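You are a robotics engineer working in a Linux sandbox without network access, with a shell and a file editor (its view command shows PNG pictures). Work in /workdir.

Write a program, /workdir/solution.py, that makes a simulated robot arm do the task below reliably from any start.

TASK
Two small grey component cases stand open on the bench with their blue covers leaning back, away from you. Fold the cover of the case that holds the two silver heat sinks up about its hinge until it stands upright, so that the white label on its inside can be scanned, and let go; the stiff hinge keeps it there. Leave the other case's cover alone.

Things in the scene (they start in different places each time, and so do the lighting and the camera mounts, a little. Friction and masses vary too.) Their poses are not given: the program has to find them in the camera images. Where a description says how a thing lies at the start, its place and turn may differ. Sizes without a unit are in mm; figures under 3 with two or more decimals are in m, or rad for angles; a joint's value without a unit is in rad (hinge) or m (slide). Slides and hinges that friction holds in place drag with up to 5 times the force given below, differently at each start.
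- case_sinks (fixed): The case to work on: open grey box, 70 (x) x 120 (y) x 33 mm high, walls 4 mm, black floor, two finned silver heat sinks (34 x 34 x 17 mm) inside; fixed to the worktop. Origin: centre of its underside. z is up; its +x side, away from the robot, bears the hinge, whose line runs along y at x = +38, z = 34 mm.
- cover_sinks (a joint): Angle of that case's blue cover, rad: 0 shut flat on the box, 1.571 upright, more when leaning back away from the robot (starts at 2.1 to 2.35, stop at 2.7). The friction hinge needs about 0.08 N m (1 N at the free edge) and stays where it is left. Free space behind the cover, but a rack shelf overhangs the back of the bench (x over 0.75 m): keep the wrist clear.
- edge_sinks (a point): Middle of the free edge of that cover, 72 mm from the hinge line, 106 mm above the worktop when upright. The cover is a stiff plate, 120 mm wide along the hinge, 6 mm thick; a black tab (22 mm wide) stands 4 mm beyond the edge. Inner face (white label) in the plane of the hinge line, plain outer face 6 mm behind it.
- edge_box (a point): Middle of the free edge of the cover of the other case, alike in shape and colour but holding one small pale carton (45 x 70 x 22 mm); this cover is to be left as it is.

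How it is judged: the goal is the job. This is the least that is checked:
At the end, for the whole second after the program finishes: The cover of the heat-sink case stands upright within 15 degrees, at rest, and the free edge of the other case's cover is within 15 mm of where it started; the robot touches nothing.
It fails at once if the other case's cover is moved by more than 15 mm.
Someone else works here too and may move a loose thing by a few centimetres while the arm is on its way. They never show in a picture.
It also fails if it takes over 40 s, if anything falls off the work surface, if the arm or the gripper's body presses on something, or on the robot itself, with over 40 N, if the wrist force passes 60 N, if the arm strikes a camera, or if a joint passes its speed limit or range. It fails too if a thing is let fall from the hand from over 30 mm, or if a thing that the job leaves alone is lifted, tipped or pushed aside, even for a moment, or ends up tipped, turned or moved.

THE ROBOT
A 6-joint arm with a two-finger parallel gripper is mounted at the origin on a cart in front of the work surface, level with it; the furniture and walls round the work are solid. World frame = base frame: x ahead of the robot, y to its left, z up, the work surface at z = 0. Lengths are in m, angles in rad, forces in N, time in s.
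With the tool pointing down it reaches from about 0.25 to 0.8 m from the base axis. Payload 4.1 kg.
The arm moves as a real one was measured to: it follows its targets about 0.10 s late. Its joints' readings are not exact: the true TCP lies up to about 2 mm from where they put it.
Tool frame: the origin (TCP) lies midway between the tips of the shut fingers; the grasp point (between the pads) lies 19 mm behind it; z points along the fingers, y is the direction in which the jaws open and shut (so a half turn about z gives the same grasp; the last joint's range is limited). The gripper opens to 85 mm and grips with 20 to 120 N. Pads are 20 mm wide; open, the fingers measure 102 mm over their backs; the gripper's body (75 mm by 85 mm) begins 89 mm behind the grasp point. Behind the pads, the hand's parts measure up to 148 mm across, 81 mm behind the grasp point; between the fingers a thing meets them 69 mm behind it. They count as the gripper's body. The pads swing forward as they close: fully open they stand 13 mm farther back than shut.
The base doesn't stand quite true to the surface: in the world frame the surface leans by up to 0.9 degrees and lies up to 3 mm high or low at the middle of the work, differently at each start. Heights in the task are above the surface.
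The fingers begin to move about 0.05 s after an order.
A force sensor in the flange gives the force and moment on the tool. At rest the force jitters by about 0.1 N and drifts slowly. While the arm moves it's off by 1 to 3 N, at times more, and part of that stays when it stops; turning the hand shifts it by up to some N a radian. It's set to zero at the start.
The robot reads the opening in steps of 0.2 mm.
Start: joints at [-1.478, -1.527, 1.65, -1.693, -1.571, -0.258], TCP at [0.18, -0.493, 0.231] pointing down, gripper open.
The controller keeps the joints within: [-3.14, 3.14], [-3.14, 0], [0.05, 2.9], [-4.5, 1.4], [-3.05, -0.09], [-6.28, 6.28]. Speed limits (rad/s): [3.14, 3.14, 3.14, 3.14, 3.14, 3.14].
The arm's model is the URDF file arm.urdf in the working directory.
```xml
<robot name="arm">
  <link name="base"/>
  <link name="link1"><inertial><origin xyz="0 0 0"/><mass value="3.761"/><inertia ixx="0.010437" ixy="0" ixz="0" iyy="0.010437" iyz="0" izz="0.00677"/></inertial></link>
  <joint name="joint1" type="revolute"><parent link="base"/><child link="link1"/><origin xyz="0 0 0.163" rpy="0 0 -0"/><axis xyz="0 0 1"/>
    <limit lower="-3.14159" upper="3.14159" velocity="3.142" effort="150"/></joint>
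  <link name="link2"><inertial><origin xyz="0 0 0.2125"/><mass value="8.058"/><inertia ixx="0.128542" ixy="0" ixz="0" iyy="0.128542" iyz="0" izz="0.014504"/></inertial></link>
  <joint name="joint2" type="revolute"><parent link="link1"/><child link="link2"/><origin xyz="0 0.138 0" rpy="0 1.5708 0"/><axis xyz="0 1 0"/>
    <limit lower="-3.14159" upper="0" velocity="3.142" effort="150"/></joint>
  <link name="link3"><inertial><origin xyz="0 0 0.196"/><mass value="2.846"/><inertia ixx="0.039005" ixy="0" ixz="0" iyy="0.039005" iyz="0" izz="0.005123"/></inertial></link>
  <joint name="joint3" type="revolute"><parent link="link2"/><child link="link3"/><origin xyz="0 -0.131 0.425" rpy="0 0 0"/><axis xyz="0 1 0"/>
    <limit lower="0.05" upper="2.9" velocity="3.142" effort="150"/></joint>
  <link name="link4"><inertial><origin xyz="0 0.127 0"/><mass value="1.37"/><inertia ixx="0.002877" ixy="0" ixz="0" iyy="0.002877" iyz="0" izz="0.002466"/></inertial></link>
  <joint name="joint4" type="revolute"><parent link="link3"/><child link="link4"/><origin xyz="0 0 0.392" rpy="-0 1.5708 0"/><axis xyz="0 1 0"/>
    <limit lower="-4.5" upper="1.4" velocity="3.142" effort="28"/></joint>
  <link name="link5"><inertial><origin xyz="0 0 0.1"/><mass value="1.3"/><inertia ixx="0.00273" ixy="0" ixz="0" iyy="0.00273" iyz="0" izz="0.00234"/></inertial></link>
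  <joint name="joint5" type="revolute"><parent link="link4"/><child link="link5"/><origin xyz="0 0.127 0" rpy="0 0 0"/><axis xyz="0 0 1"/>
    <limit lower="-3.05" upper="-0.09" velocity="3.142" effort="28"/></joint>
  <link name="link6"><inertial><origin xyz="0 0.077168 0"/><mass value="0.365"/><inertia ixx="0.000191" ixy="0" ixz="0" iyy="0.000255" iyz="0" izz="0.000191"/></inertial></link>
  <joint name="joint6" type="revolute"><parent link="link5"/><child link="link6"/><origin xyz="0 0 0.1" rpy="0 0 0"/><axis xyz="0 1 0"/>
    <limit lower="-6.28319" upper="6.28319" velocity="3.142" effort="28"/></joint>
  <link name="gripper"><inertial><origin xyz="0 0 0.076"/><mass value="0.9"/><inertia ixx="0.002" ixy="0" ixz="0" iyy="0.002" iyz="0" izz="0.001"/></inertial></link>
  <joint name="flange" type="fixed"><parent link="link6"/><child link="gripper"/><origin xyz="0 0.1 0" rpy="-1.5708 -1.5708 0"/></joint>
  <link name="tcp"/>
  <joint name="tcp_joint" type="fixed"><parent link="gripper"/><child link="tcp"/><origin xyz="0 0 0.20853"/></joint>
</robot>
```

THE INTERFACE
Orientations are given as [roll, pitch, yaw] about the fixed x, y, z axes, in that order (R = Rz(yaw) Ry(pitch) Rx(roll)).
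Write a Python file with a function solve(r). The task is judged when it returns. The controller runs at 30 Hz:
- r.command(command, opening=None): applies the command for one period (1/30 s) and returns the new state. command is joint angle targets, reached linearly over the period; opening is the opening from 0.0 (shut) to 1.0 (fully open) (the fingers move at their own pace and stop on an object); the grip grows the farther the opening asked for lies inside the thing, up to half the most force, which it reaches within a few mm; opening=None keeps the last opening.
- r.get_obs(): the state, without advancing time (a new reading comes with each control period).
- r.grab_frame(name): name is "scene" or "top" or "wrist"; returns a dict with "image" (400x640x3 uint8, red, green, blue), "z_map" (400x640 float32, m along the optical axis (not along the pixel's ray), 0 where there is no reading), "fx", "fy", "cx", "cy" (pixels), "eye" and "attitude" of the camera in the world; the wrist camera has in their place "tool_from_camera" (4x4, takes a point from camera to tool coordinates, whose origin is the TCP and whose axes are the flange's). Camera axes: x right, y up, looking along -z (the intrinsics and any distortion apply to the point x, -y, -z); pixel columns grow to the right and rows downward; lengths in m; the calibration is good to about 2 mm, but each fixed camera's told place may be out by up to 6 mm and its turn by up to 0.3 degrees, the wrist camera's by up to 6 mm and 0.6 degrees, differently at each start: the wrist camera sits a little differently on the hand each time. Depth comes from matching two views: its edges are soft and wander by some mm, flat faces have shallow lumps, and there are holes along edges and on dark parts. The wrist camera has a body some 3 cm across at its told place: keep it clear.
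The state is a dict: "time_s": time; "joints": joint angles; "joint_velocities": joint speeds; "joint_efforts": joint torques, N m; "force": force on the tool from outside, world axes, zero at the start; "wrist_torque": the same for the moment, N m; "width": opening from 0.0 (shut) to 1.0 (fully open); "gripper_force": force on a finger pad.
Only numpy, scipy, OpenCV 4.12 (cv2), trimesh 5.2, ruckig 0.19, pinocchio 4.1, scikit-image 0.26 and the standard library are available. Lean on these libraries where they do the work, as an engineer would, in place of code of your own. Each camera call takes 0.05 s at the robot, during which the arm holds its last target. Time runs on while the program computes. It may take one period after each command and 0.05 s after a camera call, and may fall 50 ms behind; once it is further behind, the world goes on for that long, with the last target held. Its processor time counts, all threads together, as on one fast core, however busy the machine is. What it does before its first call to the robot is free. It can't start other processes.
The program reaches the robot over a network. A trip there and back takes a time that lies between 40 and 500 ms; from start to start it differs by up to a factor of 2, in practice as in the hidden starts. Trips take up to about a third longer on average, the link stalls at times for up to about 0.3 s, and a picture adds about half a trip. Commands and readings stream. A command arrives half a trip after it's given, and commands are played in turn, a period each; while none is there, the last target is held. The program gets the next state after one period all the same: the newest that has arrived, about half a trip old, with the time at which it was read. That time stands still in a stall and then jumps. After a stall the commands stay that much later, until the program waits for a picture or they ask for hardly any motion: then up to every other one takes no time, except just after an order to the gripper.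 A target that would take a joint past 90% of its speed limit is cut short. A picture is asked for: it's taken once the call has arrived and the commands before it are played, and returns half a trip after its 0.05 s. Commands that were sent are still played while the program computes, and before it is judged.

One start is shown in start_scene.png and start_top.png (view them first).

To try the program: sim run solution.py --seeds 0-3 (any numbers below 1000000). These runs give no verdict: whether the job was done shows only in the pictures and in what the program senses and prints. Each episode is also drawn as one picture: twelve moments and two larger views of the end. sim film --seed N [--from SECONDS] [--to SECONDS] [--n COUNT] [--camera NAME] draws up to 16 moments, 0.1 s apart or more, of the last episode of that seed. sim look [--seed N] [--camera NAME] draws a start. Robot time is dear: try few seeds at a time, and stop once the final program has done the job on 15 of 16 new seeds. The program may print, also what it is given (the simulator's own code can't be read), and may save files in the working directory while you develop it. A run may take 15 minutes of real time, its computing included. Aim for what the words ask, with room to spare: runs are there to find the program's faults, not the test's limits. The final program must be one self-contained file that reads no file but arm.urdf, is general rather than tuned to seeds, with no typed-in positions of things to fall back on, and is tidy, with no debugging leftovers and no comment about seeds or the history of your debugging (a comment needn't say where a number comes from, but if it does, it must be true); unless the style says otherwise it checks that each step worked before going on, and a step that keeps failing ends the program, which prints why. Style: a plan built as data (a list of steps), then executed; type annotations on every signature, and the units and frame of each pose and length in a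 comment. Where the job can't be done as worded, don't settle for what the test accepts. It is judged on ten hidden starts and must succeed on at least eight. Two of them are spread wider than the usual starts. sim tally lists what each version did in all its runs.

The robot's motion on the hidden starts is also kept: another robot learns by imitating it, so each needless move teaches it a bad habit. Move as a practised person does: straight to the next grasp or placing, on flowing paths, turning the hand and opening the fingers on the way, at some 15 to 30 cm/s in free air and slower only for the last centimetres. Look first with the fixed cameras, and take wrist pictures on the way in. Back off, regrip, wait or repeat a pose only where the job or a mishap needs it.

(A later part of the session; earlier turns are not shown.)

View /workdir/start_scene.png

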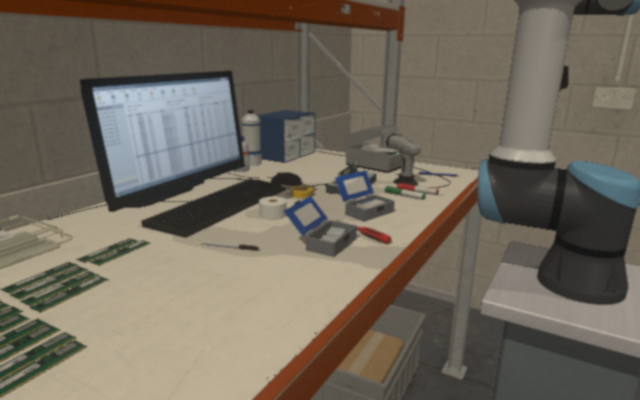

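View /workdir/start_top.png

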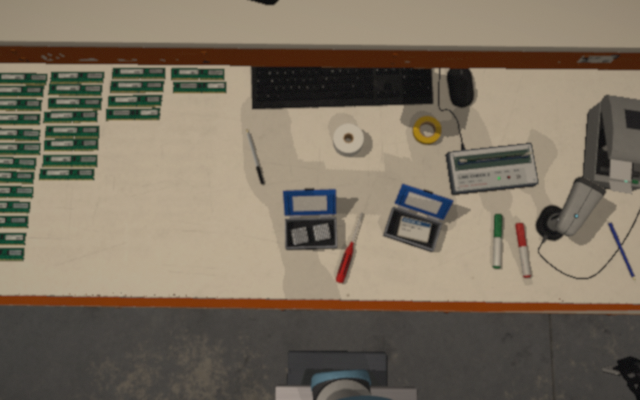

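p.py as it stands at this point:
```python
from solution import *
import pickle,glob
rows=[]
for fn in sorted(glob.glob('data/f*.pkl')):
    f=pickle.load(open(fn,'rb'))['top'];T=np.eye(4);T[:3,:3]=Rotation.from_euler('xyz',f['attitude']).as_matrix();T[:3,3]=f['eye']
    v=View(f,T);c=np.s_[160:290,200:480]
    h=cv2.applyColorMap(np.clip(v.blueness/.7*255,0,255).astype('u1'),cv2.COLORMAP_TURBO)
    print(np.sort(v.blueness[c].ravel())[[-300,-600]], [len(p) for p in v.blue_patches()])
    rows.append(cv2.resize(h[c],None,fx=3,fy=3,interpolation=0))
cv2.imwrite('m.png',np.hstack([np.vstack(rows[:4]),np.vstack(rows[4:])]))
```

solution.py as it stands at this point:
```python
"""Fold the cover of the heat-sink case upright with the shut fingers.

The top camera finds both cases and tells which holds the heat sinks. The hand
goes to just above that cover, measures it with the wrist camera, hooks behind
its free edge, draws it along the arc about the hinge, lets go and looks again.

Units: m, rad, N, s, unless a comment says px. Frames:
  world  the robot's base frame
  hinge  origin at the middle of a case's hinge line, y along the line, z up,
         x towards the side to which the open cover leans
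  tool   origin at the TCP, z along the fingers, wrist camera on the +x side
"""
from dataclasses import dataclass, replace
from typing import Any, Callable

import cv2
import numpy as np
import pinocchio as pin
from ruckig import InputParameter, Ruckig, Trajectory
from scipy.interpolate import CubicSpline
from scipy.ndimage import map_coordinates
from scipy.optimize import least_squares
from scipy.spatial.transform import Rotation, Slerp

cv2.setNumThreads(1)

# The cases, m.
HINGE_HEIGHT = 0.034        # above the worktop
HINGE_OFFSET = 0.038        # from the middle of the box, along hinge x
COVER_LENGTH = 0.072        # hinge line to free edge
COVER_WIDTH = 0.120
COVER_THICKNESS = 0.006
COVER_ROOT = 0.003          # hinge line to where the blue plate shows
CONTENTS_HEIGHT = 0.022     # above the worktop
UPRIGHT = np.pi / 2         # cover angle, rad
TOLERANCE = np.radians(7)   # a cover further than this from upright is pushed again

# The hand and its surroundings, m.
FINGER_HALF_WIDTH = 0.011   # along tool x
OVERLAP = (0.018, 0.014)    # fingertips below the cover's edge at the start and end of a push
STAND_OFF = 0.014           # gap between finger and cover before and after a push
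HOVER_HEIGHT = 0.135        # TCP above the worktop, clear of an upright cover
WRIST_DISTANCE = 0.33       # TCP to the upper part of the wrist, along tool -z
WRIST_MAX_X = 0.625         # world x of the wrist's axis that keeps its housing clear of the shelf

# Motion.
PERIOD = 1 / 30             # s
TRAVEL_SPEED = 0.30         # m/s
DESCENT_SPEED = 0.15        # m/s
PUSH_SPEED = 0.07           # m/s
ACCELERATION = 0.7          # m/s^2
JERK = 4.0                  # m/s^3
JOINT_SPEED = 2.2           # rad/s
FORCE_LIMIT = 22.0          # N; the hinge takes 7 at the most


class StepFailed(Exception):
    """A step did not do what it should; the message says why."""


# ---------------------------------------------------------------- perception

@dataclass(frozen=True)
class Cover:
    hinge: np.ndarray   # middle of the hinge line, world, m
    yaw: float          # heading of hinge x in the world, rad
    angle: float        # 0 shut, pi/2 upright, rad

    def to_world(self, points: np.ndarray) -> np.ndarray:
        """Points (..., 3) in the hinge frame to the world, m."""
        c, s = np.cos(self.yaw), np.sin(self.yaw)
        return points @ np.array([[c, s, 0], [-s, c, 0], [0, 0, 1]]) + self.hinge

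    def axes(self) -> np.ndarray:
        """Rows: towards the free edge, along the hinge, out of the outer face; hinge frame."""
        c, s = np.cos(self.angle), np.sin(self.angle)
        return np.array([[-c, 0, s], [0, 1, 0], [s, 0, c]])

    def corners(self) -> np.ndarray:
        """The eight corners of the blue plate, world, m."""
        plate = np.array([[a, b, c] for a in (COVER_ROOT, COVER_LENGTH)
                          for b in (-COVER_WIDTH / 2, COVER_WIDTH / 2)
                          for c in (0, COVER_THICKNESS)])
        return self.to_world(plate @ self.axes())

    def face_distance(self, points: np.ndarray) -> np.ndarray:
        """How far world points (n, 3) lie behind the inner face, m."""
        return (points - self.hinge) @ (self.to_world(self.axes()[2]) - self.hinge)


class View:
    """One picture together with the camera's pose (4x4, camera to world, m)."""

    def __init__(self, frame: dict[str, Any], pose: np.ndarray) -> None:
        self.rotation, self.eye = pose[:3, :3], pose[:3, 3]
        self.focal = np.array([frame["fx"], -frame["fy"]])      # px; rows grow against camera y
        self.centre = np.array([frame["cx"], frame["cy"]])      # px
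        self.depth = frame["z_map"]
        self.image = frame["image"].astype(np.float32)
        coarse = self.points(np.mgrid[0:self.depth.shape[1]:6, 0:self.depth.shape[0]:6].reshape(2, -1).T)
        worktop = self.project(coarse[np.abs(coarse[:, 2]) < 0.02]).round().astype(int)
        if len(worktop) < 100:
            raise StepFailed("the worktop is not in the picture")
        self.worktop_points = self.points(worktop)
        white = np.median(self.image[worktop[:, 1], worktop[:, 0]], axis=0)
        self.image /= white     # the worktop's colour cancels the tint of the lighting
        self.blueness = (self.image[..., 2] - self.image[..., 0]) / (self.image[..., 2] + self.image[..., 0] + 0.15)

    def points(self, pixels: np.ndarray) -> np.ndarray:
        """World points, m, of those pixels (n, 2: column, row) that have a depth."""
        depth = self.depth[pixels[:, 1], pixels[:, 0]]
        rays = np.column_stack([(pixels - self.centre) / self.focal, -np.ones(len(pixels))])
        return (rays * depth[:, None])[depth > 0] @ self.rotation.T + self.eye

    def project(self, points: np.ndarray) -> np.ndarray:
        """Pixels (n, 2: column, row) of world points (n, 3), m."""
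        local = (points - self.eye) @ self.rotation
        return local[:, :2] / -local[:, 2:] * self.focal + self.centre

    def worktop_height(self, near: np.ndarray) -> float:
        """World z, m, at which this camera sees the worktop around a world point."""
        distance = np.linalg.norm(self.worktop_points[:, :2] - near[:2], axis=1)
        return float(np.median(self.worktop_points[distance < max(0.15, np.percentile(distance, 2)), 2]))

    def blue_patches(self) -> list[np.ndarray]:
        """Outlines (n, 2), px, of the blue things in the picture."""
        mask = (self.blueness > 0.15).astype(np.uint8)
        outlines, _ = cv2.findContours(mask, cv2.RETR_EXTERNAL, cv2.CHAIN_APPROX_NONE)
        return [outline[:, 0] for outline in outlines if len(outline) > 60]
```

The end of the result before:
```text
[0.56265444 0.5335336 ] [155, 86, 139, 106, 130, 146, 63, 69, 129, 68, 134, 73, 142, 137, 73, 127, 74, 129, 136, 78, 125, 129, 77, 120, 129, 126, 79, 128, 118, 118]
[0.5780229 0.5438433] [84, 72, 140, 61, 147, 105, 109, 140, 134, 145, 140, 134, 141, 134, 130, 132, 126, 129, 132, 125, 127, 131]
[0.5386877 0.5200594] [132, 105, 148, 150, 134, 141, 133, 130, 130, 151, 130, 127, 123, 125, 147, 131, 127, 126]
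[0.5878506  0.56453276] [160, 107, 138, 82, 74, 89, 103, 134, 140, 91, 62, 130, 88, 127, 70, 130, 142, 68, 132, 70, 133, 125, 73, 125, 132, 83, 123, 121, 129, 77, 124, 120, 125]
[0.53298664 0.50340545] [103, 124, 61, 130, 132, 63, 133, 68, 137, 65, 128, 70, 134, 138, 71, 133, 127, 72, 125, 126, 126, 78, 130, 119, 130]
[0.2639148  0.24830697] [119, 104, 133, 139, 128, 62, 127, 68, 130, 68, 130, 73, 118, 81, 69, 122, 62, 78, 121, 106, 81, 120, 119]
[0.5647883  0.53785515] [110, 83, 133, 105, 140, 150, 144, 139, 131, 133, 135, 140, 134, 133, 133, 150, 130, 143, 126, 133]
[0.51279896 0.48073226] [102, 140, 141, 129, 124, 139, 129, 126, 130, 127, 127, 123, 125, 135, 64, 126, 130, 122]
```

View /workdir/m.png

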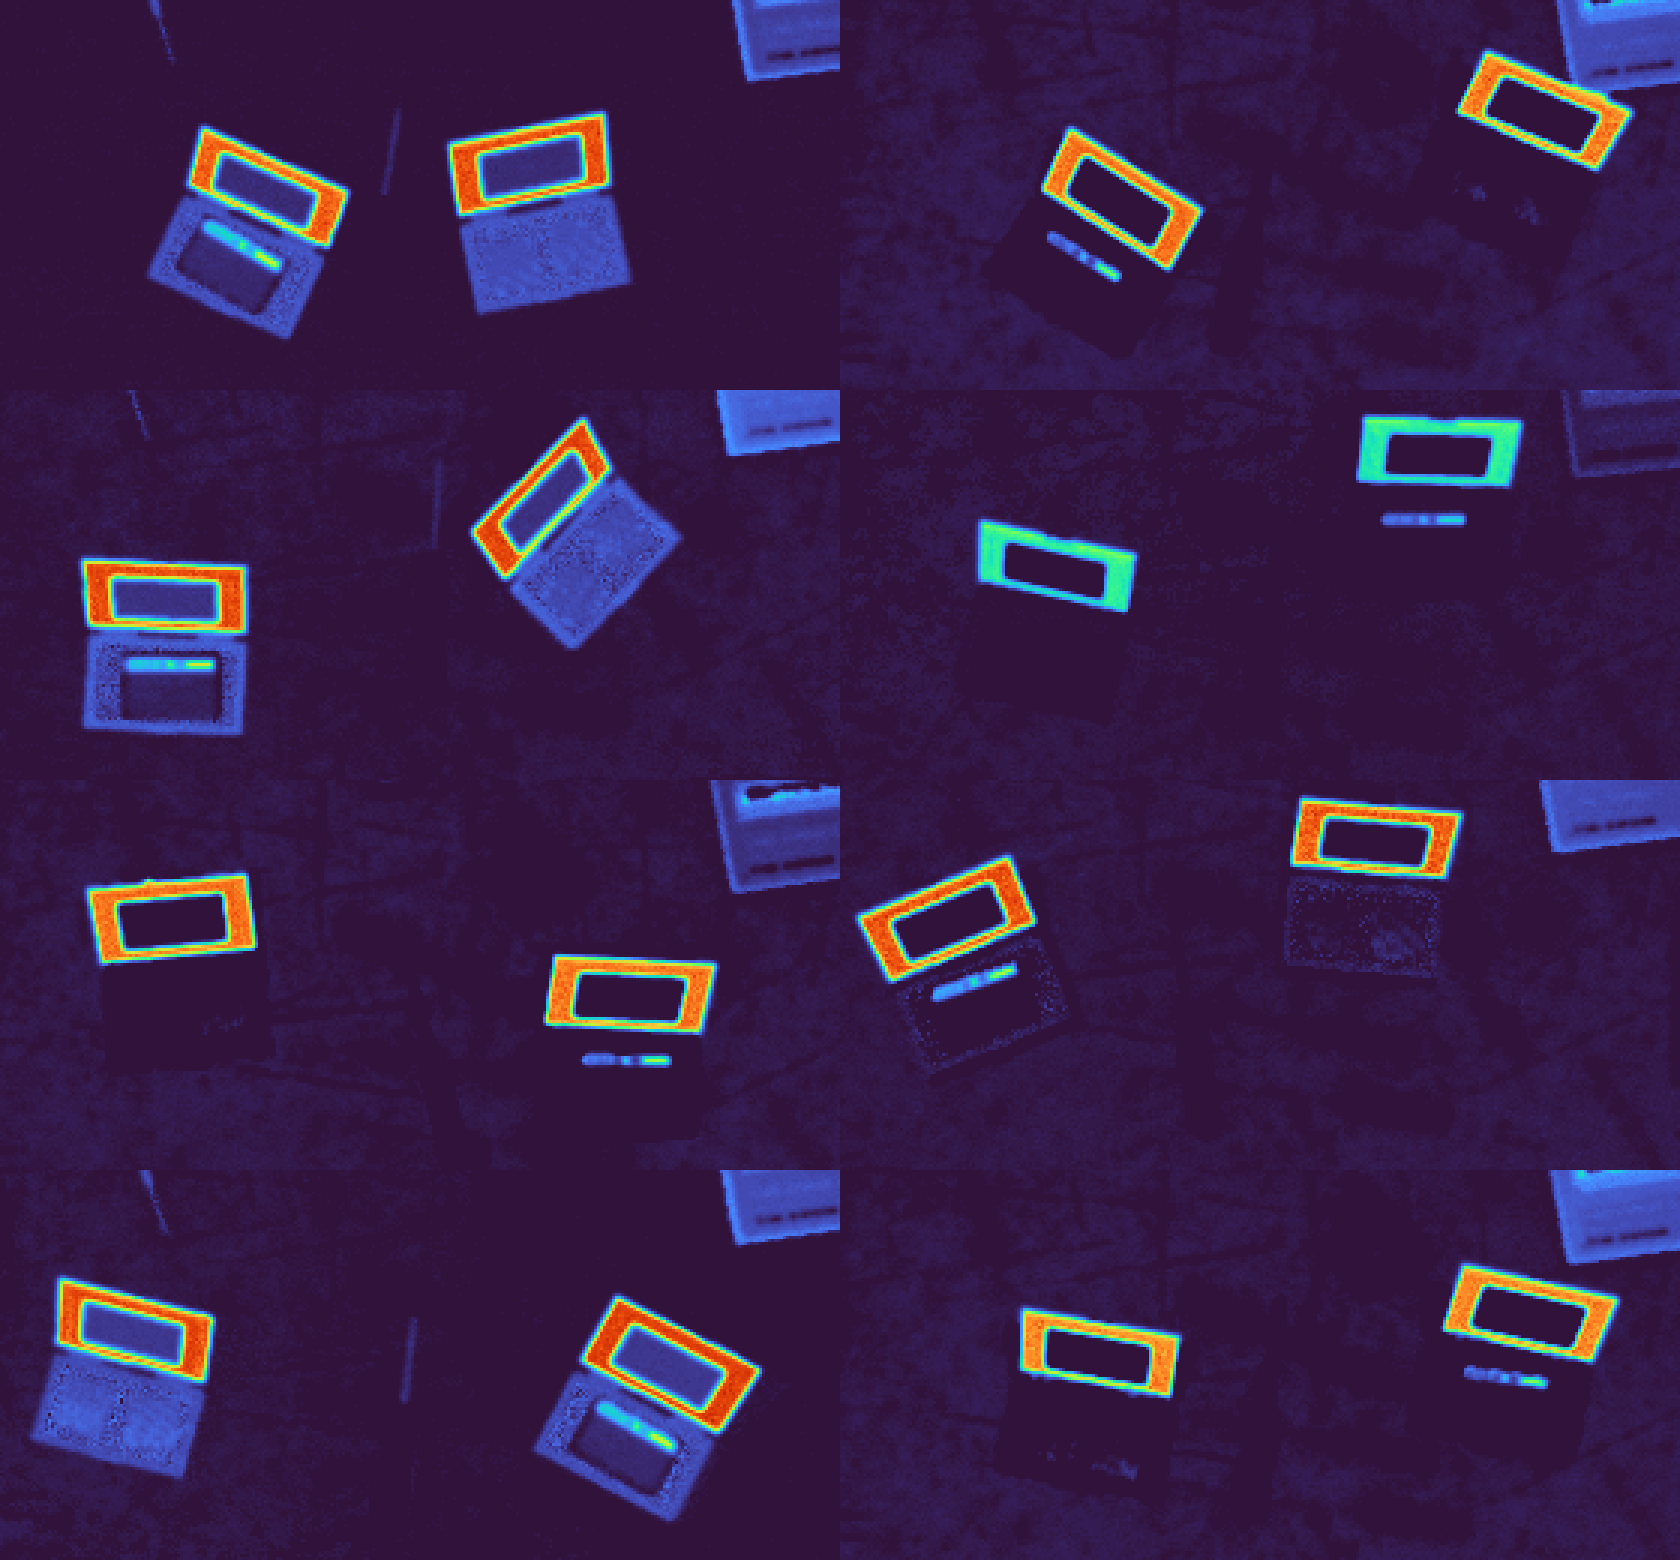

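```bash
cd /workdir; python3 - <<'E'
s=open('solution.py').read()
s=s[:s.index('class View:')]
s+='''class View:
    """One picture together with the camera's pose (4x4, camera to world, m)."""

    def __init__(self, frame: dict[str, Any], pose: np.ndarray) -> None:
        self.rotation, self.eye = pose[:3, :3], pose[:3, 3]
        self.focal = np.array([frame["fx"], -frame["fy"]])      # px; rows grow against camera y
        self.centre = np.array([frame["cx"], frame["cy"]])      # px
        self.depth = frame["z_map"]
        self.grid = 3 * np.argwhere(self.depth[::3, ::3] > 0)[:, ::-1]      # px: column, row
        self.cloud = self.points(self.grid)                                 # world, m
        self.on_worktop = np.abs(self.cloud[:, 2]) < 0.02
        if self.on_worktop.sum() < 500:
            raise StepFailed("the worktop is not in the picture")
        columns, rows = self.grid[self.on_worktop].T
        white = np.median(frame["image"][rows, columns], axis=0).astype(np.float32)
        red, green, blue = cv2.split(frame["image"] / white)    # cancels the tint of the lighting
        self.brightness = (red + green + blue) / 3
        rest = np.maximum(red, 0.5 * (red + green))
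        self.blueness = np.where(blue > green, (blue - rest) / (blue + rest + 0.15), 0)

    def points(self, pixels: np.ndarray) -> np.ndarray:
        """World points, m, of those pixels (n, 2: column, row) that have a depth."""
        depth = self.depth[pixels[:, 1], pixels[:, 0]]
        rays = np.column_stack([(pixels - self.centre) / self.focal, -np.ones(len(pixels))])
        return (rays * depth[:, None])[depth > 0] @ self.rotation.T + self.eye

    def project(self, points: np.ndarray) -> np.ndarray:
        """Pixels (n, 2: column, row) of world points (n, 3), m."""
        local = (points - self.eye) @ self.rotation
        return local[:, :2] / -local[:, 2:] * self.focal + self.centre

    def worktop_height(self, near: np.ndarray) -> float:
        """World z, m, at which this camera sees the worktop around a world point."""
        worktop = self.cloud[self.on_worktop]
        distance = np.linalg.norm(worktop[:, :2] - near[:2], axis=1)
        return float(np.median(worktop[distance <= max(0.15, np.percentile(distance, 2)), 2]))

    def blue_patches(self) -> list["Patch"]:
        """The patches of the covers' blue that stand at a cover's height."""
        at_height = (self.cloud[:, 2] > 0.045) & (self.cloud[:, 2] < 0.115)
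        columns, rows = self.grid[at_height].T
        bluest = np.sort(self.blueness[rows, columns])[-30:]
        if len(bluest) == 0 or np.median(bluest) < 0.1:
            return []
        mask = (self.blueness > 0.55 * np.median(bluest)).astype(np.uint8)
        patches = []
        for contour in cv2.findContours(mask, cv2.RETR_EXTERNAL, cv2.CHAIN_APPROX_NONE)[0]:
            if len(contour) < 60:
                continue
            hull = cv2.convexHull(contour)
            inside = cv2.fillConvexPoly(np.zeros_like(mask), hull, 1)
            pixels = cv2.findNonZero(cv2.erode(inside, np.ones((5, 5), np.uint8)))
            if pixels is None:
                continue
            points = self.points(pixels[::1 + len(pixels) // 400, 0])
            if len(points) < 30 or not 0.04 < np.median(points[:, 2]) < 0.115:
                continue
            rim = contour[::1 + len(contour) // 200, 0].astype(float)
            patches.append(Patch(rim[polygon_distance(rim, hull[:, 0]) > -2], points))
        return patches


@dataclass(frozen=True)
class Patch:
    outline: np.ndarray     # (n, 2), px
    points: np.ndarray      # (n, 3) within the outline, world, m


def polygon_distance(pixels: np.ndarray, hull: np.ndarray) -> np.ndarray:
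    """Signed distance, px, from a convex hull as OpenCV orders it; negative inside."""
    sides = np.roll(hull, -1, axis=0) - hull
    normals = sides[:, ::-1] * [1, -1] / (np.linalg.norm(sides, axis=1, keepdims=True) + 1e-9)
    return (pixels @ normals.T - np.sum(hull * normals, axis=1)).max(axis=1)


def outline_error(view: View, patch: Patch, cover: Cover) -> np.ndarray:
    """Distances, px, of a patch's outline from the silhouette the cover would have."""
    corners = view.project(cover.corners())
    hull = corners[cv2.convexHull(corners.astype(np.float32), returnPoints=False)[:, 0]]
    return polygon_distance(patch.outline, hull) + 0.5      # an outline runs through the last pixels inside


def rough_cover(patch: Patch, worktop: float) -> Cover:
    """A first guess from the plane of a patch; worktop is the world z of the surface, m."""
    middle = patch.points.mean(axis=0)
    slope = np.linalg.lstsq((patch.points - middle)[:, :2], patch.points[:, 2] - middle[2], rcond=None)[0]
    cover = Cover(np.zeros(3), np.arctan2(slope[1], slope[0]), np.pi - np.arctan(np.linalg.norm(slope)))
    hinge = middle - cover.to_world(cover.axes()[0] * COVER_LENGTH / 2)
    return replace(cover, hinge=np.array([*hinge[:2], worktop + HINGE_HEIGHT]))


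def fit_cover(view: View, patch: Patch) -> tuple[Cover, float]:
    """The leaning cover that best explains a patch's outline and depth, and the misfit, m."""
    worktop = view.worktop_height(patch.points.mean(axis=0))
    guess = rough_cover(patch, worktop)

    def residuals(x: np.ndarray) -> np.ndarray:
        cover = Cover(x[:3], x[3], x[4])
        return np.concatenate([outline_error(view, patch, cover),
                               cover.face_distance(patch.points) / 0.006,
                               [(x[2] - guess.hinge[2]) / 0.002]])

    x = least_squares(residuals, [*guess.hinge, guess.yaw, guess.angle], loss="soft_l1",
                      x_scale=[1, 1, 1, 15, 15], ftol=1e-4, max_nfev=25).x
    cover = Cover(x[:3], x[3], x[4])
    return cover, misfit(view, patch, cover)


def misfit(view: View, patch: Patch, cover: Cover) -> float:
    """How badly a cover matches a patch, m: the worse of its outline's and its width's error."""
    pixel_size = np.linalg.norm(patch.points.mean(axis=0) - view.eye) / view.focal[0]
    ends = view.project(cover.to_world(np.array([[0, -0.01, 0], [0, 0.01, 0]])))
    along = (ends[1] - ends[0]) / np.linalg.norm(ends[1] - ends[0])
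    width_error = np.ptp(view.project(cover.corners()) @ along) - np.ptp(patch.outline @ along)
    return pixel_size * max(np.percentile(np.abs(outline_error(view, patch, cover)), 80), abs(width_error) / 4)


def gap_darkness(view: View, cover: Cover) -> float:
    """Near 1 if black floor parts the case's contents (two heat sinks), near 0 if not (one carton)."""
    x, y = np.meshgrid(np.linspace(-0.008, 0.008, 7) - HINGE_OFFSET, np.linspace(-0.05, 0.05, 51))
    spots = np.stack([x, y, np.full_like(x, CONTENTS_HEIGHT - HINGE_HEIGHT)], axis=-1)
    pixels = view.project(cover.to_world(spots.reshape(-1, 3)))
    profile = map_coordinates(view.brightness, pixels.T[::-1], order=1).reshape(x.shape).mean(axis=1)
    middle = profile[np.abs(y[:, 0]) < 0.013].min()
    return float(1 - (middle - profile.min()) / (np.percentile(profile, 80) - profile.min() + 1e-6))


# -------------------------------------------------------------------- motion

class Arm:
    """The robot with its kinematics. Poses are those of the TCP in the world, m."""

    def __init__(self, robot: Any) -> None:
        self.robot = robot
        self.model = pin.buildModelFromUrdf("arm.urdf")
        self.data = self.model.createData()
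        self.tcp = self.model.getFrameId("tcp")
        self.target = np.array(robot.get_obs()["joints"])       # last joint command, rad

    def pose(self, joints: np.ndarray) -> pin.SE3:
        pin.framesForwardKinematics(self.model, self.data, joints)
        return self.data.oMf[self.tcp].copy()

    def joints_for(self, pose: pin.SE3, near: np.ndarray) -> np.ndarray:
        """Inverse kinematics, on the branch of the joint angles `near`, rad."""
        joints = near.copy()
        for _ in range(20):
            error = pin.log6(self.pose(joints).actInv(pose)).vector
            if np.linalg.norm(error) < 1e-5:
                break
            joints += np.linalg.solve(pin.computeFrameJacobian(self.model, self.data, joints, self.tcp), error)
        else:
            raise StepFailed("the path is out of reach")
        if np.any(joints < self.model.lowerPositionLimit) or np.any(joints > self.model.upperPositionLimit):
            raise StepFailed("the path leaves a joint's range")
        return joints

    def view(self, camera: str) -> View:
        frame = self.robot.grab_frame(camera)
        if camera == "wrist":
            pose = self.pose(np.array(self.robot.get_obs()["joints"])).homogeneous @ frame["tool_from_camera"]
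        else:
            pose = pin.SE3(pin.rpy.rpyToMatrix(*frame["attitude"]), np.array(frame["eye"])).homogeneous
        return View(frame, pose)

    def plan(self, points: np.ndarray, speeds: np.ndarray, attitude: np.ndarray) -> np.ndarray:
        """Joint commands, one per period, for a smooth move from the present target.

        points (n, 3): TCP waypoints, world, m. speeds (n): top speed on the way to
        each, m/s. attitude (3x3): tool to world at the end; the hand turns on the way.
        """
        start = self.pose(self.target)
        points = np.vstack([start.translation, points])
        durations = np.linalg.norm(np.diff(points, axis=0), axis=1) / speeds
        knots = np.concatenate([[0], np.cumsum(np.maximum(durations, 1e-4))])
        times = np.arange(-2 * BLEND, knots[-1] + 2 * BLEND + PERIOD, PERIOD)
        track = np.column_stack([np.interp(times, knots, axis) for axis in (*points.T, knots / knots[-1])])
        track = convolve1d(track, windows.hann(2 * round(BLEND / PERIOD) + 1), axis=0, mode="nearest")
        track /= track[-1, 3]
        track = track[(track[:, 3] > 0) & (np.roll(track[:, 3], 1) < 1)]
        turns = Slerp([0, 1], Rotation.from_matrix([start.rotation, attitude]))(track[:, 3].clip(0, 1))
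        commands = [self.target]
        for turn, position in zip(turns.as_matrix(), track[:, :3]):
            commands.append(self.joints_for(pin.SE3(turn, position), commands[-1]))
        excess = np.abs(np.diff(commands, axis=0)).max() / (JOINT_SPEED * PERIOD)
        if excess > 1:
            steps = np.arange(len(commands))
            commands = CubicSpline(steps, commands)(np.linspace(0, steps[-1], int(len(steps) * excess) + 1))
        return np.array(commands[1:])

    def move(self, points: np.ndarray, speeds: np.ndarray, attitude: np.ndarray) -> None:
        """Make the move that `plan` describes with the fingers shut; back off if the hand is blocked."""
        commands = self.plan(points, speeds, attitude)
        rest_force = np.array(self.robot.get_obs()["force"])
        for index, command in enumerate(commands):
            state = self.robot.command(command, opening=0.0)
            self.target = command
            if np.linalg.norm(state["force"] - rest_force) > FORCE_LIMIT:
                for self.target in commands[index::-1][:45]:
                    self.robot.command(self.target)
                raise StepFailed("the hand met more resistance than the hinge can give")


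def hand_attitude(cover: Cover) -> np.ndarray:
    """Tool to world (3x3): fingers down, camera facing the label, wrist leaning clear of the shelf."""
    farthest = cover.to_world(np.array([COVER_LENGTH + STAND_OFF, 0, 0]))[0]
    lean = np.arcsin(np.clip((farthest - WRIST_MAX_X) / WRIST_DISTANCE, 0, 0.5))
    return Rotation.from_euler("yzy", [np.pi, cover.yaw, -lean]).as_matrix()


def touch_point(cover: Cover, angle: float, side: int, overlap: float) -> np.ndarray:
    """TCP in the hinge frame, m, with the fingers' flank on the edge of the cover at `angle`, rad.

    side is +1 behind the cover and -1 in front; the tips reach `overlap`, m, past the edge.
    """
    edge = np.array([COVER_LENGTH, 0, COVER_THICKNESS * (side > 0)]) @ replace(cover, angle=angle).axes()
    tool = Rotation.from_euler("z", -cover.yaw).as_matrix() @ hand_attitude(cover)
    return edge + tool @ [-side * FINGER_HALF_WIDTH, 0, overlap]


def above(point: np.ndarray) -> np.ndarray:
    """The point at hover height over another, both in the hinge frame, m."""
    return np.array([*point[:2], HOVER_HEIGHT - HINGE_HEIGHT])


def push_side(cover: Cover) -> int:
    """+1 if the cover has to be pushed from behind, -1 if from the front."""
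    return 1 if cover.angle > UPRIGHT else -1


def entry_point(cover: Cover) -> np.ndarray:
    """TCP in the hinge frame, m, beside the cover's edge and ready to push."""
    side = push_side(cover)
    return touch_point(cover, cover.angle, side, OVERLAP[0]) + [side * STAND_OFF, 0, 0]


# ---------------------------------------------------------------------- task

class Job:
    """The steps' actions and checks, and what is known of the heat-sink case's cover."""

    def __init__(self, arm: Arm) -> None:
        self.arm = arm
        self.cover: Cover

    def find_case(self) -> None:
        """Find both cases from above and keep the one with the heat sinks."""
        view = self.arm.view("top")
        fits = sorted((fit_cover(view, patch) for patch in view.blue_patches()), key=lambda fit: fit[1])
        covers = [cover for cover, error in fits[:2] if error < MAX_MISFIT]
        if not covers:
            raise StepFailed("no open blue cover is in the picture")
        cover = max(covers, key=lambda cover: gap_darkness(view, cover))
        if gap_darkness(view, cover) < 0.5:
            raise StepFailed("no case shows two heat sinks")
        self.cover = replace(cover, hinge=np.array([*cover.hinge[:2], HINGE_HEIGHT]))

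    def approach(self) -> None:
        """Go to above the cover's edge, turning the hand and shutting the fingers on the way."""
        hover = self.cover.to_world(above(entry_point(self.cover)))
        self.arm.move(hover[None], np.array([TRAVEL_SPEED]), hand_attitude(self.cover))

    def wrist_patch(self) -> tuple[View, Patch]:
        """A wrist picture and the patch in it that is the cover."""
        view = self.arm.view("wrist")
        middle = self.cover.corners().mean(axis=0)
        near = [patch for patch in view.blue_patches()
                if np.linalg.norm(np.median(patch.points, axis=0) - middle) < 0.06]
        if not near:
            raise StepFailed("the wrist camera does not see the cover")
        return view, max(near, key=lambda patch: np.ptp(patch.outline, axis=0).max())

    def measure_case(self) -> None:
        """Measure hinge and cover from close by."""
        view, patch = self.wrist_patch()
        cover, error = fit_cover(view, patch)
        if error > MAX_MISFIT or np.linalg.norm(cover.hinge - self.cover.hinge) > 0.03:
            raise StepFailed("the wrist camera's view of the cover does not match the top camera's")
        if self.arm.robot.get_obs()["width"] > 0.05:
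            raise StepFailed("the fingers are not shut")
        self.seen_hinge = cover.hinge
        self.cover = replace(cover, hinge=0.65 * cover.hinge + 0.35 * self.cover.hinge)

    def fold(self) -> None:
        """In one stroke: down beside the edge, along its arc to upright, off the cover and up."""
        cover, side = self.cover, push_side(self.cover)
        entry = entry_point(cover)
        arc = [touch_point(cover, angle, side, overlap) for angle, overlap
               in zip(np.linspace(cover.angle, UPRIGHT, 8), np.linspace(*OVERLAP, 8))]
        clear = arc[-1] + [side * STAND_OFF, 0, 0.008]
        route = [(above(entry), DESCENT_SPEED), (entry, DESCENT_SPEED),
                 *((point, PUSH_SPEED) for point in arc),
                 (clear, PUSH_SPEED), (above(clear), DESCENT_SPEED)]
        points, speeds = map(np.array, zip(*route))
        self.arm.move(cover.to_world(points), speeds, hand_attitude(cover))

    def check_upright(self) -> None:
        """Measure the cover's angle about the hinge found before."""
        view, patch = self.wrist_patch()
        seen = replace(self.cover, hinge=self.seen_hinge)
        angle = least_squares(lambda x: outline_error(view, patch, replace(seen, angle=x[0])),
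                              [UPRIGHT], loss="soft_l1").x[0]
        self.cover = replace(self.cover, angle=angle)
        print(np.degrees(angle), misfit(view, patch, replace(seen, angle=angle)))
'''
s=s.replace("from ruckig import InputParameter, Ruckig, Trajectory\n","").replace("import map_coordinates","import convolve1d, map_coordinates").replace("from scipy.spatial","from scipy.signal import windows\nfrom scipy.spatial")
s=s.replace("ACCELERATION = 0.7          # m/s^2\nJERK = 4.0                  # m/s^3\n","BLEND = 0.2\nMAX_MISFIT = 0.005\n")
open('solution.py','w').write(s)
E
cat > p.py <<'E'
from solution import *
import pickle,glob,time
for fn in sorted(glob.glob('data/f*.pkl')):
  for cam in ('top','scene'):
    f=pickle.load(open(fn,'rb'))[cam];T=np.eye(4);T[:3,:3]=Rotation.from_euler('xyz',f['attitude']).as_matrix();T[:3,3]=f['eye']
    t=time.process_time();v=View(f,T);t1=time.process_time()
    for p in v.blue_patches():
        c,e=fit_cover(v,p);print(' ',cam,(c.hinge*1000).round(1),np.degrees(c.yaw).round(1),c.angle.round(3),'mis',round(e*1000,1),'gap',round(gap_darkness(v,c),2))
    print(round(t1-t,3),round(time.process_time()-t,3))
E
python3 p.py
```

```text
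  top [489.1 130.8  27. ] -25.1 2.087 mis 1.6 gap 0.05
  top [499.  -81.8  25.8] 11.0 2.247 mis 1.6 gap 1.0
0.011 0.033
  scene [486.5 137.1  34.4] -21.4 2.233 mis 3.0 gap 0.06
  scene [502.2 -78.9  32.5] 13.5 2.298 mis 2.0 gap 0.27
0.007 0.02
  top [460.8 194.6  27.5] -4.7 2.172 mis 2.1 gap 0.1
  top [ 536.3 -105.1   25. ] 45.8 2.113 mis 1.7 gap 1.0
0.005 0.021
  scene [468.3 180.4  27.7] -0.8 2.215 mis 2.0 gap 0.09
  scene [1100.8 -498.7   38.8] -95.4 1.604 mis 39.1 gap 0.99
0.006 0.022
  top [ 482.1 -152.4   32.2] -4.5 2.189 mis 2.1 gap 0.06
  top [548.3 179.7  27.1] 3.9 2.26 mis 1.8 gap 1.0
0.006 0.02
  scene [553.  174.9  37.5] 7.3 2.351 mis 1.6 gap 0.38
  scene [ 487.6 -155.8   40.8] -2.4 2.307 mis 1.9 gap 0.16
0.007 0.021
  top [ 475.2 -166.6   35.8] -29.1 2.269 mis 1.7 gap 0.07
  top [513.9 228.3  42.4] -16.7 2.141 mis 2.3 gap 1.0
0.006 0.02
  scene [506.9 228.8  27.4] -12.5 2.247 mis 2.7 gap 0.61
  scene [ 469.3 -169.3   22.6] -26.7 2.376 mis 3.0 gap 0.07
  scene [1068.7 -490.6   26.5] -94.8 1.63 mis 40.2 gap 1.0
0.005 0.024
  top [488.7 123.3  33.1] -34.2 2.242 mis 2.0 gap 0.06
  top [ 551.4 -204.7   28.9] -23.1 2.092 mis 2.5 gap 0.94
0.006 0.018
  scene [490.9 124.5  38.7] -29.3 2.413 mis 3.5 gap 0.02
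  scene [ 557.4 -203.8   34.8] -20.8 2.237 mis 3.0 gap 0.45
0.007 0.019
  top [489.8 153.6  38.5] -11.1 2.076 mis 2.1 gap 0.99
  top [ 584.9 -137.2   37.3] -1.2 2.082 mis 2.2 gap 0.09
0.005 0.022
  scene [491.9 159.   40.9] -7.4 2.093 mis 2.2 gap 0.33
  scene [ 584.3 -131.4   40.8] 2.5 2.155 mis 2.4 gap 0.04
0.005 0.018
  top [521.4 204.4  36.4] 22.0 2.159 mis 2.1 gap 0.07
  top [ 580.7 -100.9   28. ] -5.8 2.049 mis 1.9 gap 0.99
0.007 0.02
  scene [517.1 202.2  32.5] 24.3 2.197 mis 2.1 gap 0.04
  scene [ 569.4 -102.8   30. ] -2.8 2.135 mis 2.7 gap 0.42
0.005 0.02
  top [505.5 121.9  36.4] -12.0 2.052 mis 2.3 gap 0.98
  top [ 525.4 -201.1   35.5] -13.5 2.109 mis 2.3 gap 0.07
0.005 0.02
  scene [507.6 122.5  37.5] -8.3 2.146 mis 2.0 gap 0.6
  scene [ 529.3 -201.6   39.8] -11.9 2.233 mis 2.5 gap 0.04
0.005 0.02
```

```bash
cd /workdir; python3 - <<'E'
s=open('solution.py').read()
s=s[:s.index('    def fold(self)')]
s+='''    def fold(self) -> None:
        """In one stroke: down beside the cover's edge and along its arc to upright."""
        cover, side = self.cover, push_side(self.cover)
        entry = entry_point(cover)
        arc = [touch_point(cover, angle, side, overlap) for angle, overlap
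               in zip(np.linspace(cover.angle, UPRIGHT, 8), np.linspace(*OVERLAP, 8))]
        self.arm.move(cover.to_world(np.array([above(entry), entry, *arc])),
                      [NEAR_SPEED] * 2 + [PUSH_SPEED] * len(arc), hand_attitude(cover), NEAR_BLEND)

    def let_go(self) -> None:
        """Draw the fingers off the cover and up to hover height."""
        cover, side = self.cover, push_side(self.cover)
        clear = touch_point(cover, UPRIGHT, side, OVERLAP[1] / 2) + [side * STAND_OFF, 0, 0]
        self.arm.move(cover.to_world(np.array([clear, above(clear)])),
                      [PUSH_SPEED, NEAR_SPEED], hand_attitude(cover), NEAR_BLEND)

    def check_upright(self) -> None:
        """Measure the cover's angle about the hinge found before."""
        view, patch = self.wrist_patch()
        fit = least_squares(lambda x: outline_error(view, patch, replace(self.seen, angle=x[0])),
                            [UPRIGHT], loss="soft_l1")
        angle = float(fit.x[0])
        if misfit(view, patch, replace(self.seen, angle=angle)) > MAX_MISFIT:
            raise StepFailed("the cover's angle cannot be made out")
        self.cover = replace(self.cover, angle=angle)
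        if abs(angle - UPRIGHT) > TOLERANCE:
            raise StepFailed(f"the cover stands at {np.degrees(angle):.0f} degrees")


@dataclass(frozen=True)
class Step:
    name: str
    action: Callable[[Job], None]   # raises StepFailed unless it worked
    resume: str                     # the step to go on from after a failure


PLAN = [
    Step("find the case", Job.find_case, resume="find the case"),
    Step("approach", Job.approach, resume="approach"),
    Step("measure the case", Job.measure_case, resume="measure the case"),
    Step("fold", Job.fold, resume="measure the case"),
    Step("let go", Job.let_go, resume="let go"),
    Step("check the cover", Job.check_upright, resume="fold"),
]
MAX_FAILURES = 3    # of any one step


def solve(r: Any) -> None:
    job = Job(Arm(r))
    names = [step.name for step in PLAN]
    failures = dict.fromkeys(names, 0)
    index = 0
    while index < len(PLAN):
        step = PLAN[index]
        try:
            step.action(job)
            index += 1
        except StepFailed as reason:
            failures[step.name] += 1
            print(f"'{step.name}' failed: {reason}")
            if failures[step.name] == MAX_FAILURES:
                print(f"Giving up after {MAX_FAILURES} tries.")
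                return
            index = names.index(step.resume)
    print(f"Done: the cover stands at {np.degrees(job.cover.angle):.1f} degrees.")
'''
s=s.replace("self.seen_hinge = cover.hinge","self.seen = cover")
s=s.replace("BLEND = 0.2\n","TRAVEL_BLEND = 0.35\nNEAR_BLEND = 0.2\n").replace("DESCENT_SPEED","NEAR_SPEED")
s=s.replace("speeds: np.ndarray, attitude: np.ndarray)","speeds: list[float], attitude: np.ndarray, blend: float)").replace("2 * BLEND","2 * blend").replace("round(BLEND","round(blend").replace("self.plan(points, speeds, attitude)","self.plan(points, speeds, attitude, blend)")
s=s.replace("np.array([TRAVEL_SPEED]), hand_attitude(self.cover))","[TRAVEL_SPEED], hand_attitude(self.cover), TRAVEL_BLEND)")
open('solution.py','w').write(s)
E
cat > tail.py <<'E'

# ---- development recorder
import pickle,time
_solve=solve
class Rec:
    def __init__(s,r): s.r=r; s.log=[]; s.frames=[]
    def get_obs(s): return s.r.get_obs()
    def command(s,c,opening=None):
        o=s.r.command(c,opening); s.log.append((np.array(c),o)); return o
    def grab_frame(s,n):
        f=s.r.grab_frame(n); s.frames.append((n,f,s.r.get_obs())); return f
def _wrap(st):
    def a(job):
        try: st.action(job)
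        finally:
            c=getattr(job,'seen',None) if st.name.startswith('meas') else getattr(job,'cover',None)
            if c is not None and st.name[:4] in('find','meas','chec'): print(st.name,job.arm.robot.get_obs()['time_s'],(c.hinge*1000).round(1),np.degrees(c.yaw).round(1),round(c.angle,3))
    return Step(st.name,a,st.resume)
PLAN=[_wrap(s) for s in PLAN]
def solve(r):
    R=Rec(r); _solve(R)
    for i in range(10): R.command(R.log[-1][0])
    R.grab_frame('wrist');R.grab_frame('scene')
    pickle.dump((R.log,R.frames),open(f'data/r{time.time_ns()}.pkl','wb'))
E
cat solution.py tail.py > dev.py; sim run dev.py --seeds 1-2
```

```text
seed 1: ran (7.94 s)
  peaks (forces smoothed over 0.04 s; joint_speed as a share of its limit): {'wrist_N': 4.91, 'joint_speed': 0.38}
  printed:
    find the case 0.175 [ 536.3 -105.1   34. ] 45.8 2.113
    measure the case 3.0583 [ 545.3 -113.9   32.9] 45.4 2.135
    check the cover 5.7833 [ 542.1 -110.8   33.3] 45.4 1.608
    Done: the cover stands at 92.1 degrees.
seed 2: ran (8.54 s)
  peaks (forces smoothed over 0.04 s; joint_speed as a share of its limit): {'wrist_N': 4.74, 'joint_speed': 0.5}
  printed:
    find the case 0.2333 [513.9 228.3  34. ] -16.7 2.141
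    measure the case 3.7667 [515.  230.5  31.2] -15.8 2.173
    check the cover 6.4667 [514.6 229.8  32.2] -15.8 1.636
    Done: the cover stands at 93.7 degrees.
seed 1 drawn, picture: /workdir/pics/film_10_1.png
seed 2 drawn, picture: /workdir/pics/film_10_2.png
2 run
```

View /workdir/pics/film_10_1.png

```bash
cd /workdir; cat > q.py <<'E'
from solution import *
import pickle,glob,sys
class F:
    def get_obs(s): return {'joints':np.zeros(6)}
A=Arm(F());rows=[]
for fn in sorted(glob.glob('data/r*.pkl'))[-int(sys.argv[1]):]:
    log,fr=pickle.load(open(fn,'rb'));row=[]
    w=[(f,o) for n,f,o in fr if n=='wrist']
    Vs=[View(f,A.pose(o['joints']).homogeneous@f['tool_from_camera']) for f,o in w]
    c,e=fit_cover(Vs[0],max(Vs[0].blue_patches(),key=lambda p:len(p.outline)));print(c,e,gap_darkness(Vs[0],c),Vs[0].worktop_height(c.hinge))
    for i,((f,o),v) in enumerate(list(zip(w,Vs))[:2]):
        im=cv2.resize(f['image'][...,::-1],None,fx=3,fy=3,interpolation=cv2.INTER_CUBIC)
        cc=c if i==0 else replace(c,angle=UPRIGHT)
        for p in v.project(cc.corners()): cv2.circle(im,tuple((p*3+1).round().astype(int)),2,(0,0,255),-1)
        for p in v.blue_patches():
            for q in p.outline: cv2.circle(im,tuple((q*3+1).round().astype(int)),1,(0,255,0),-1)
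        cv2.circle(im,tuple((v.project(A.pose(o['joints']).translation[None])[0]*3+1).round().astype(int)),3,(0,255,255),-1)
        row.append(im[60:900,510:1410])
    rows.append(np.hstack(row))
cv2.imwrite('m.png',np.vstack(rows))
E
python3 q.py 2
```

View /workdir/m.png

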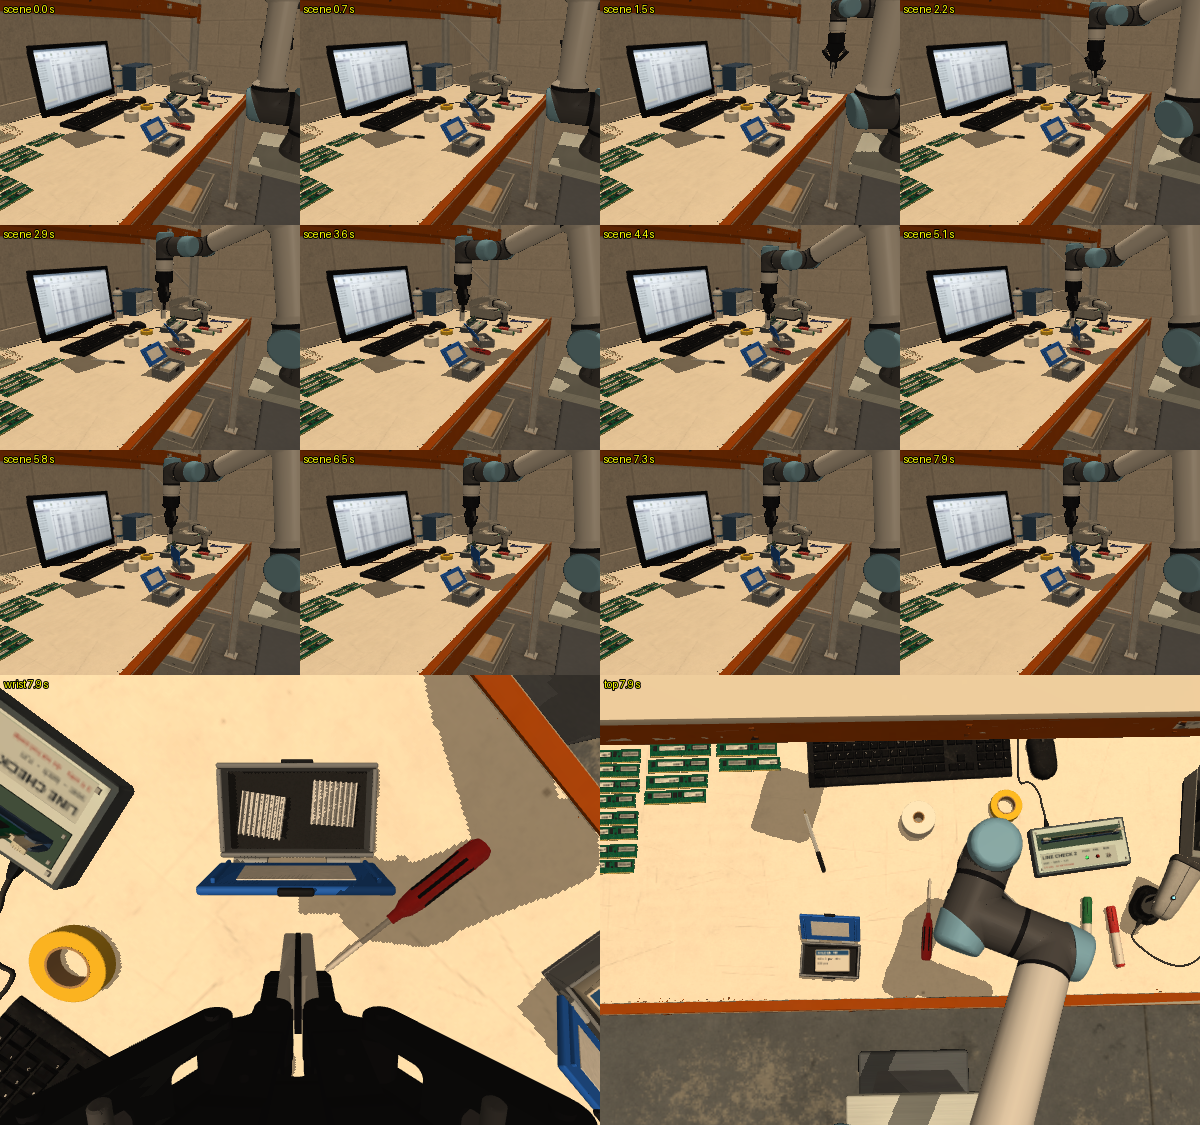

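```text
Cover(hinge=array([0.46462148, 0.18820341, 0.03353463]), yaw=np.float64(-0.06484713813955735), angle=np.float64(2.201813415905802)) 0.004535273038189721 0.10798478126525879 0.0030531274720371204
Cover(hinge=array([0.51504934, 0.23053724, 0.0312491 ]), yaw=np.float64(-0.2757242905042388), angle=np.float64(2.1727341003755516)) 0.0010720260602637044 1.0 0.0020925628863512347
```

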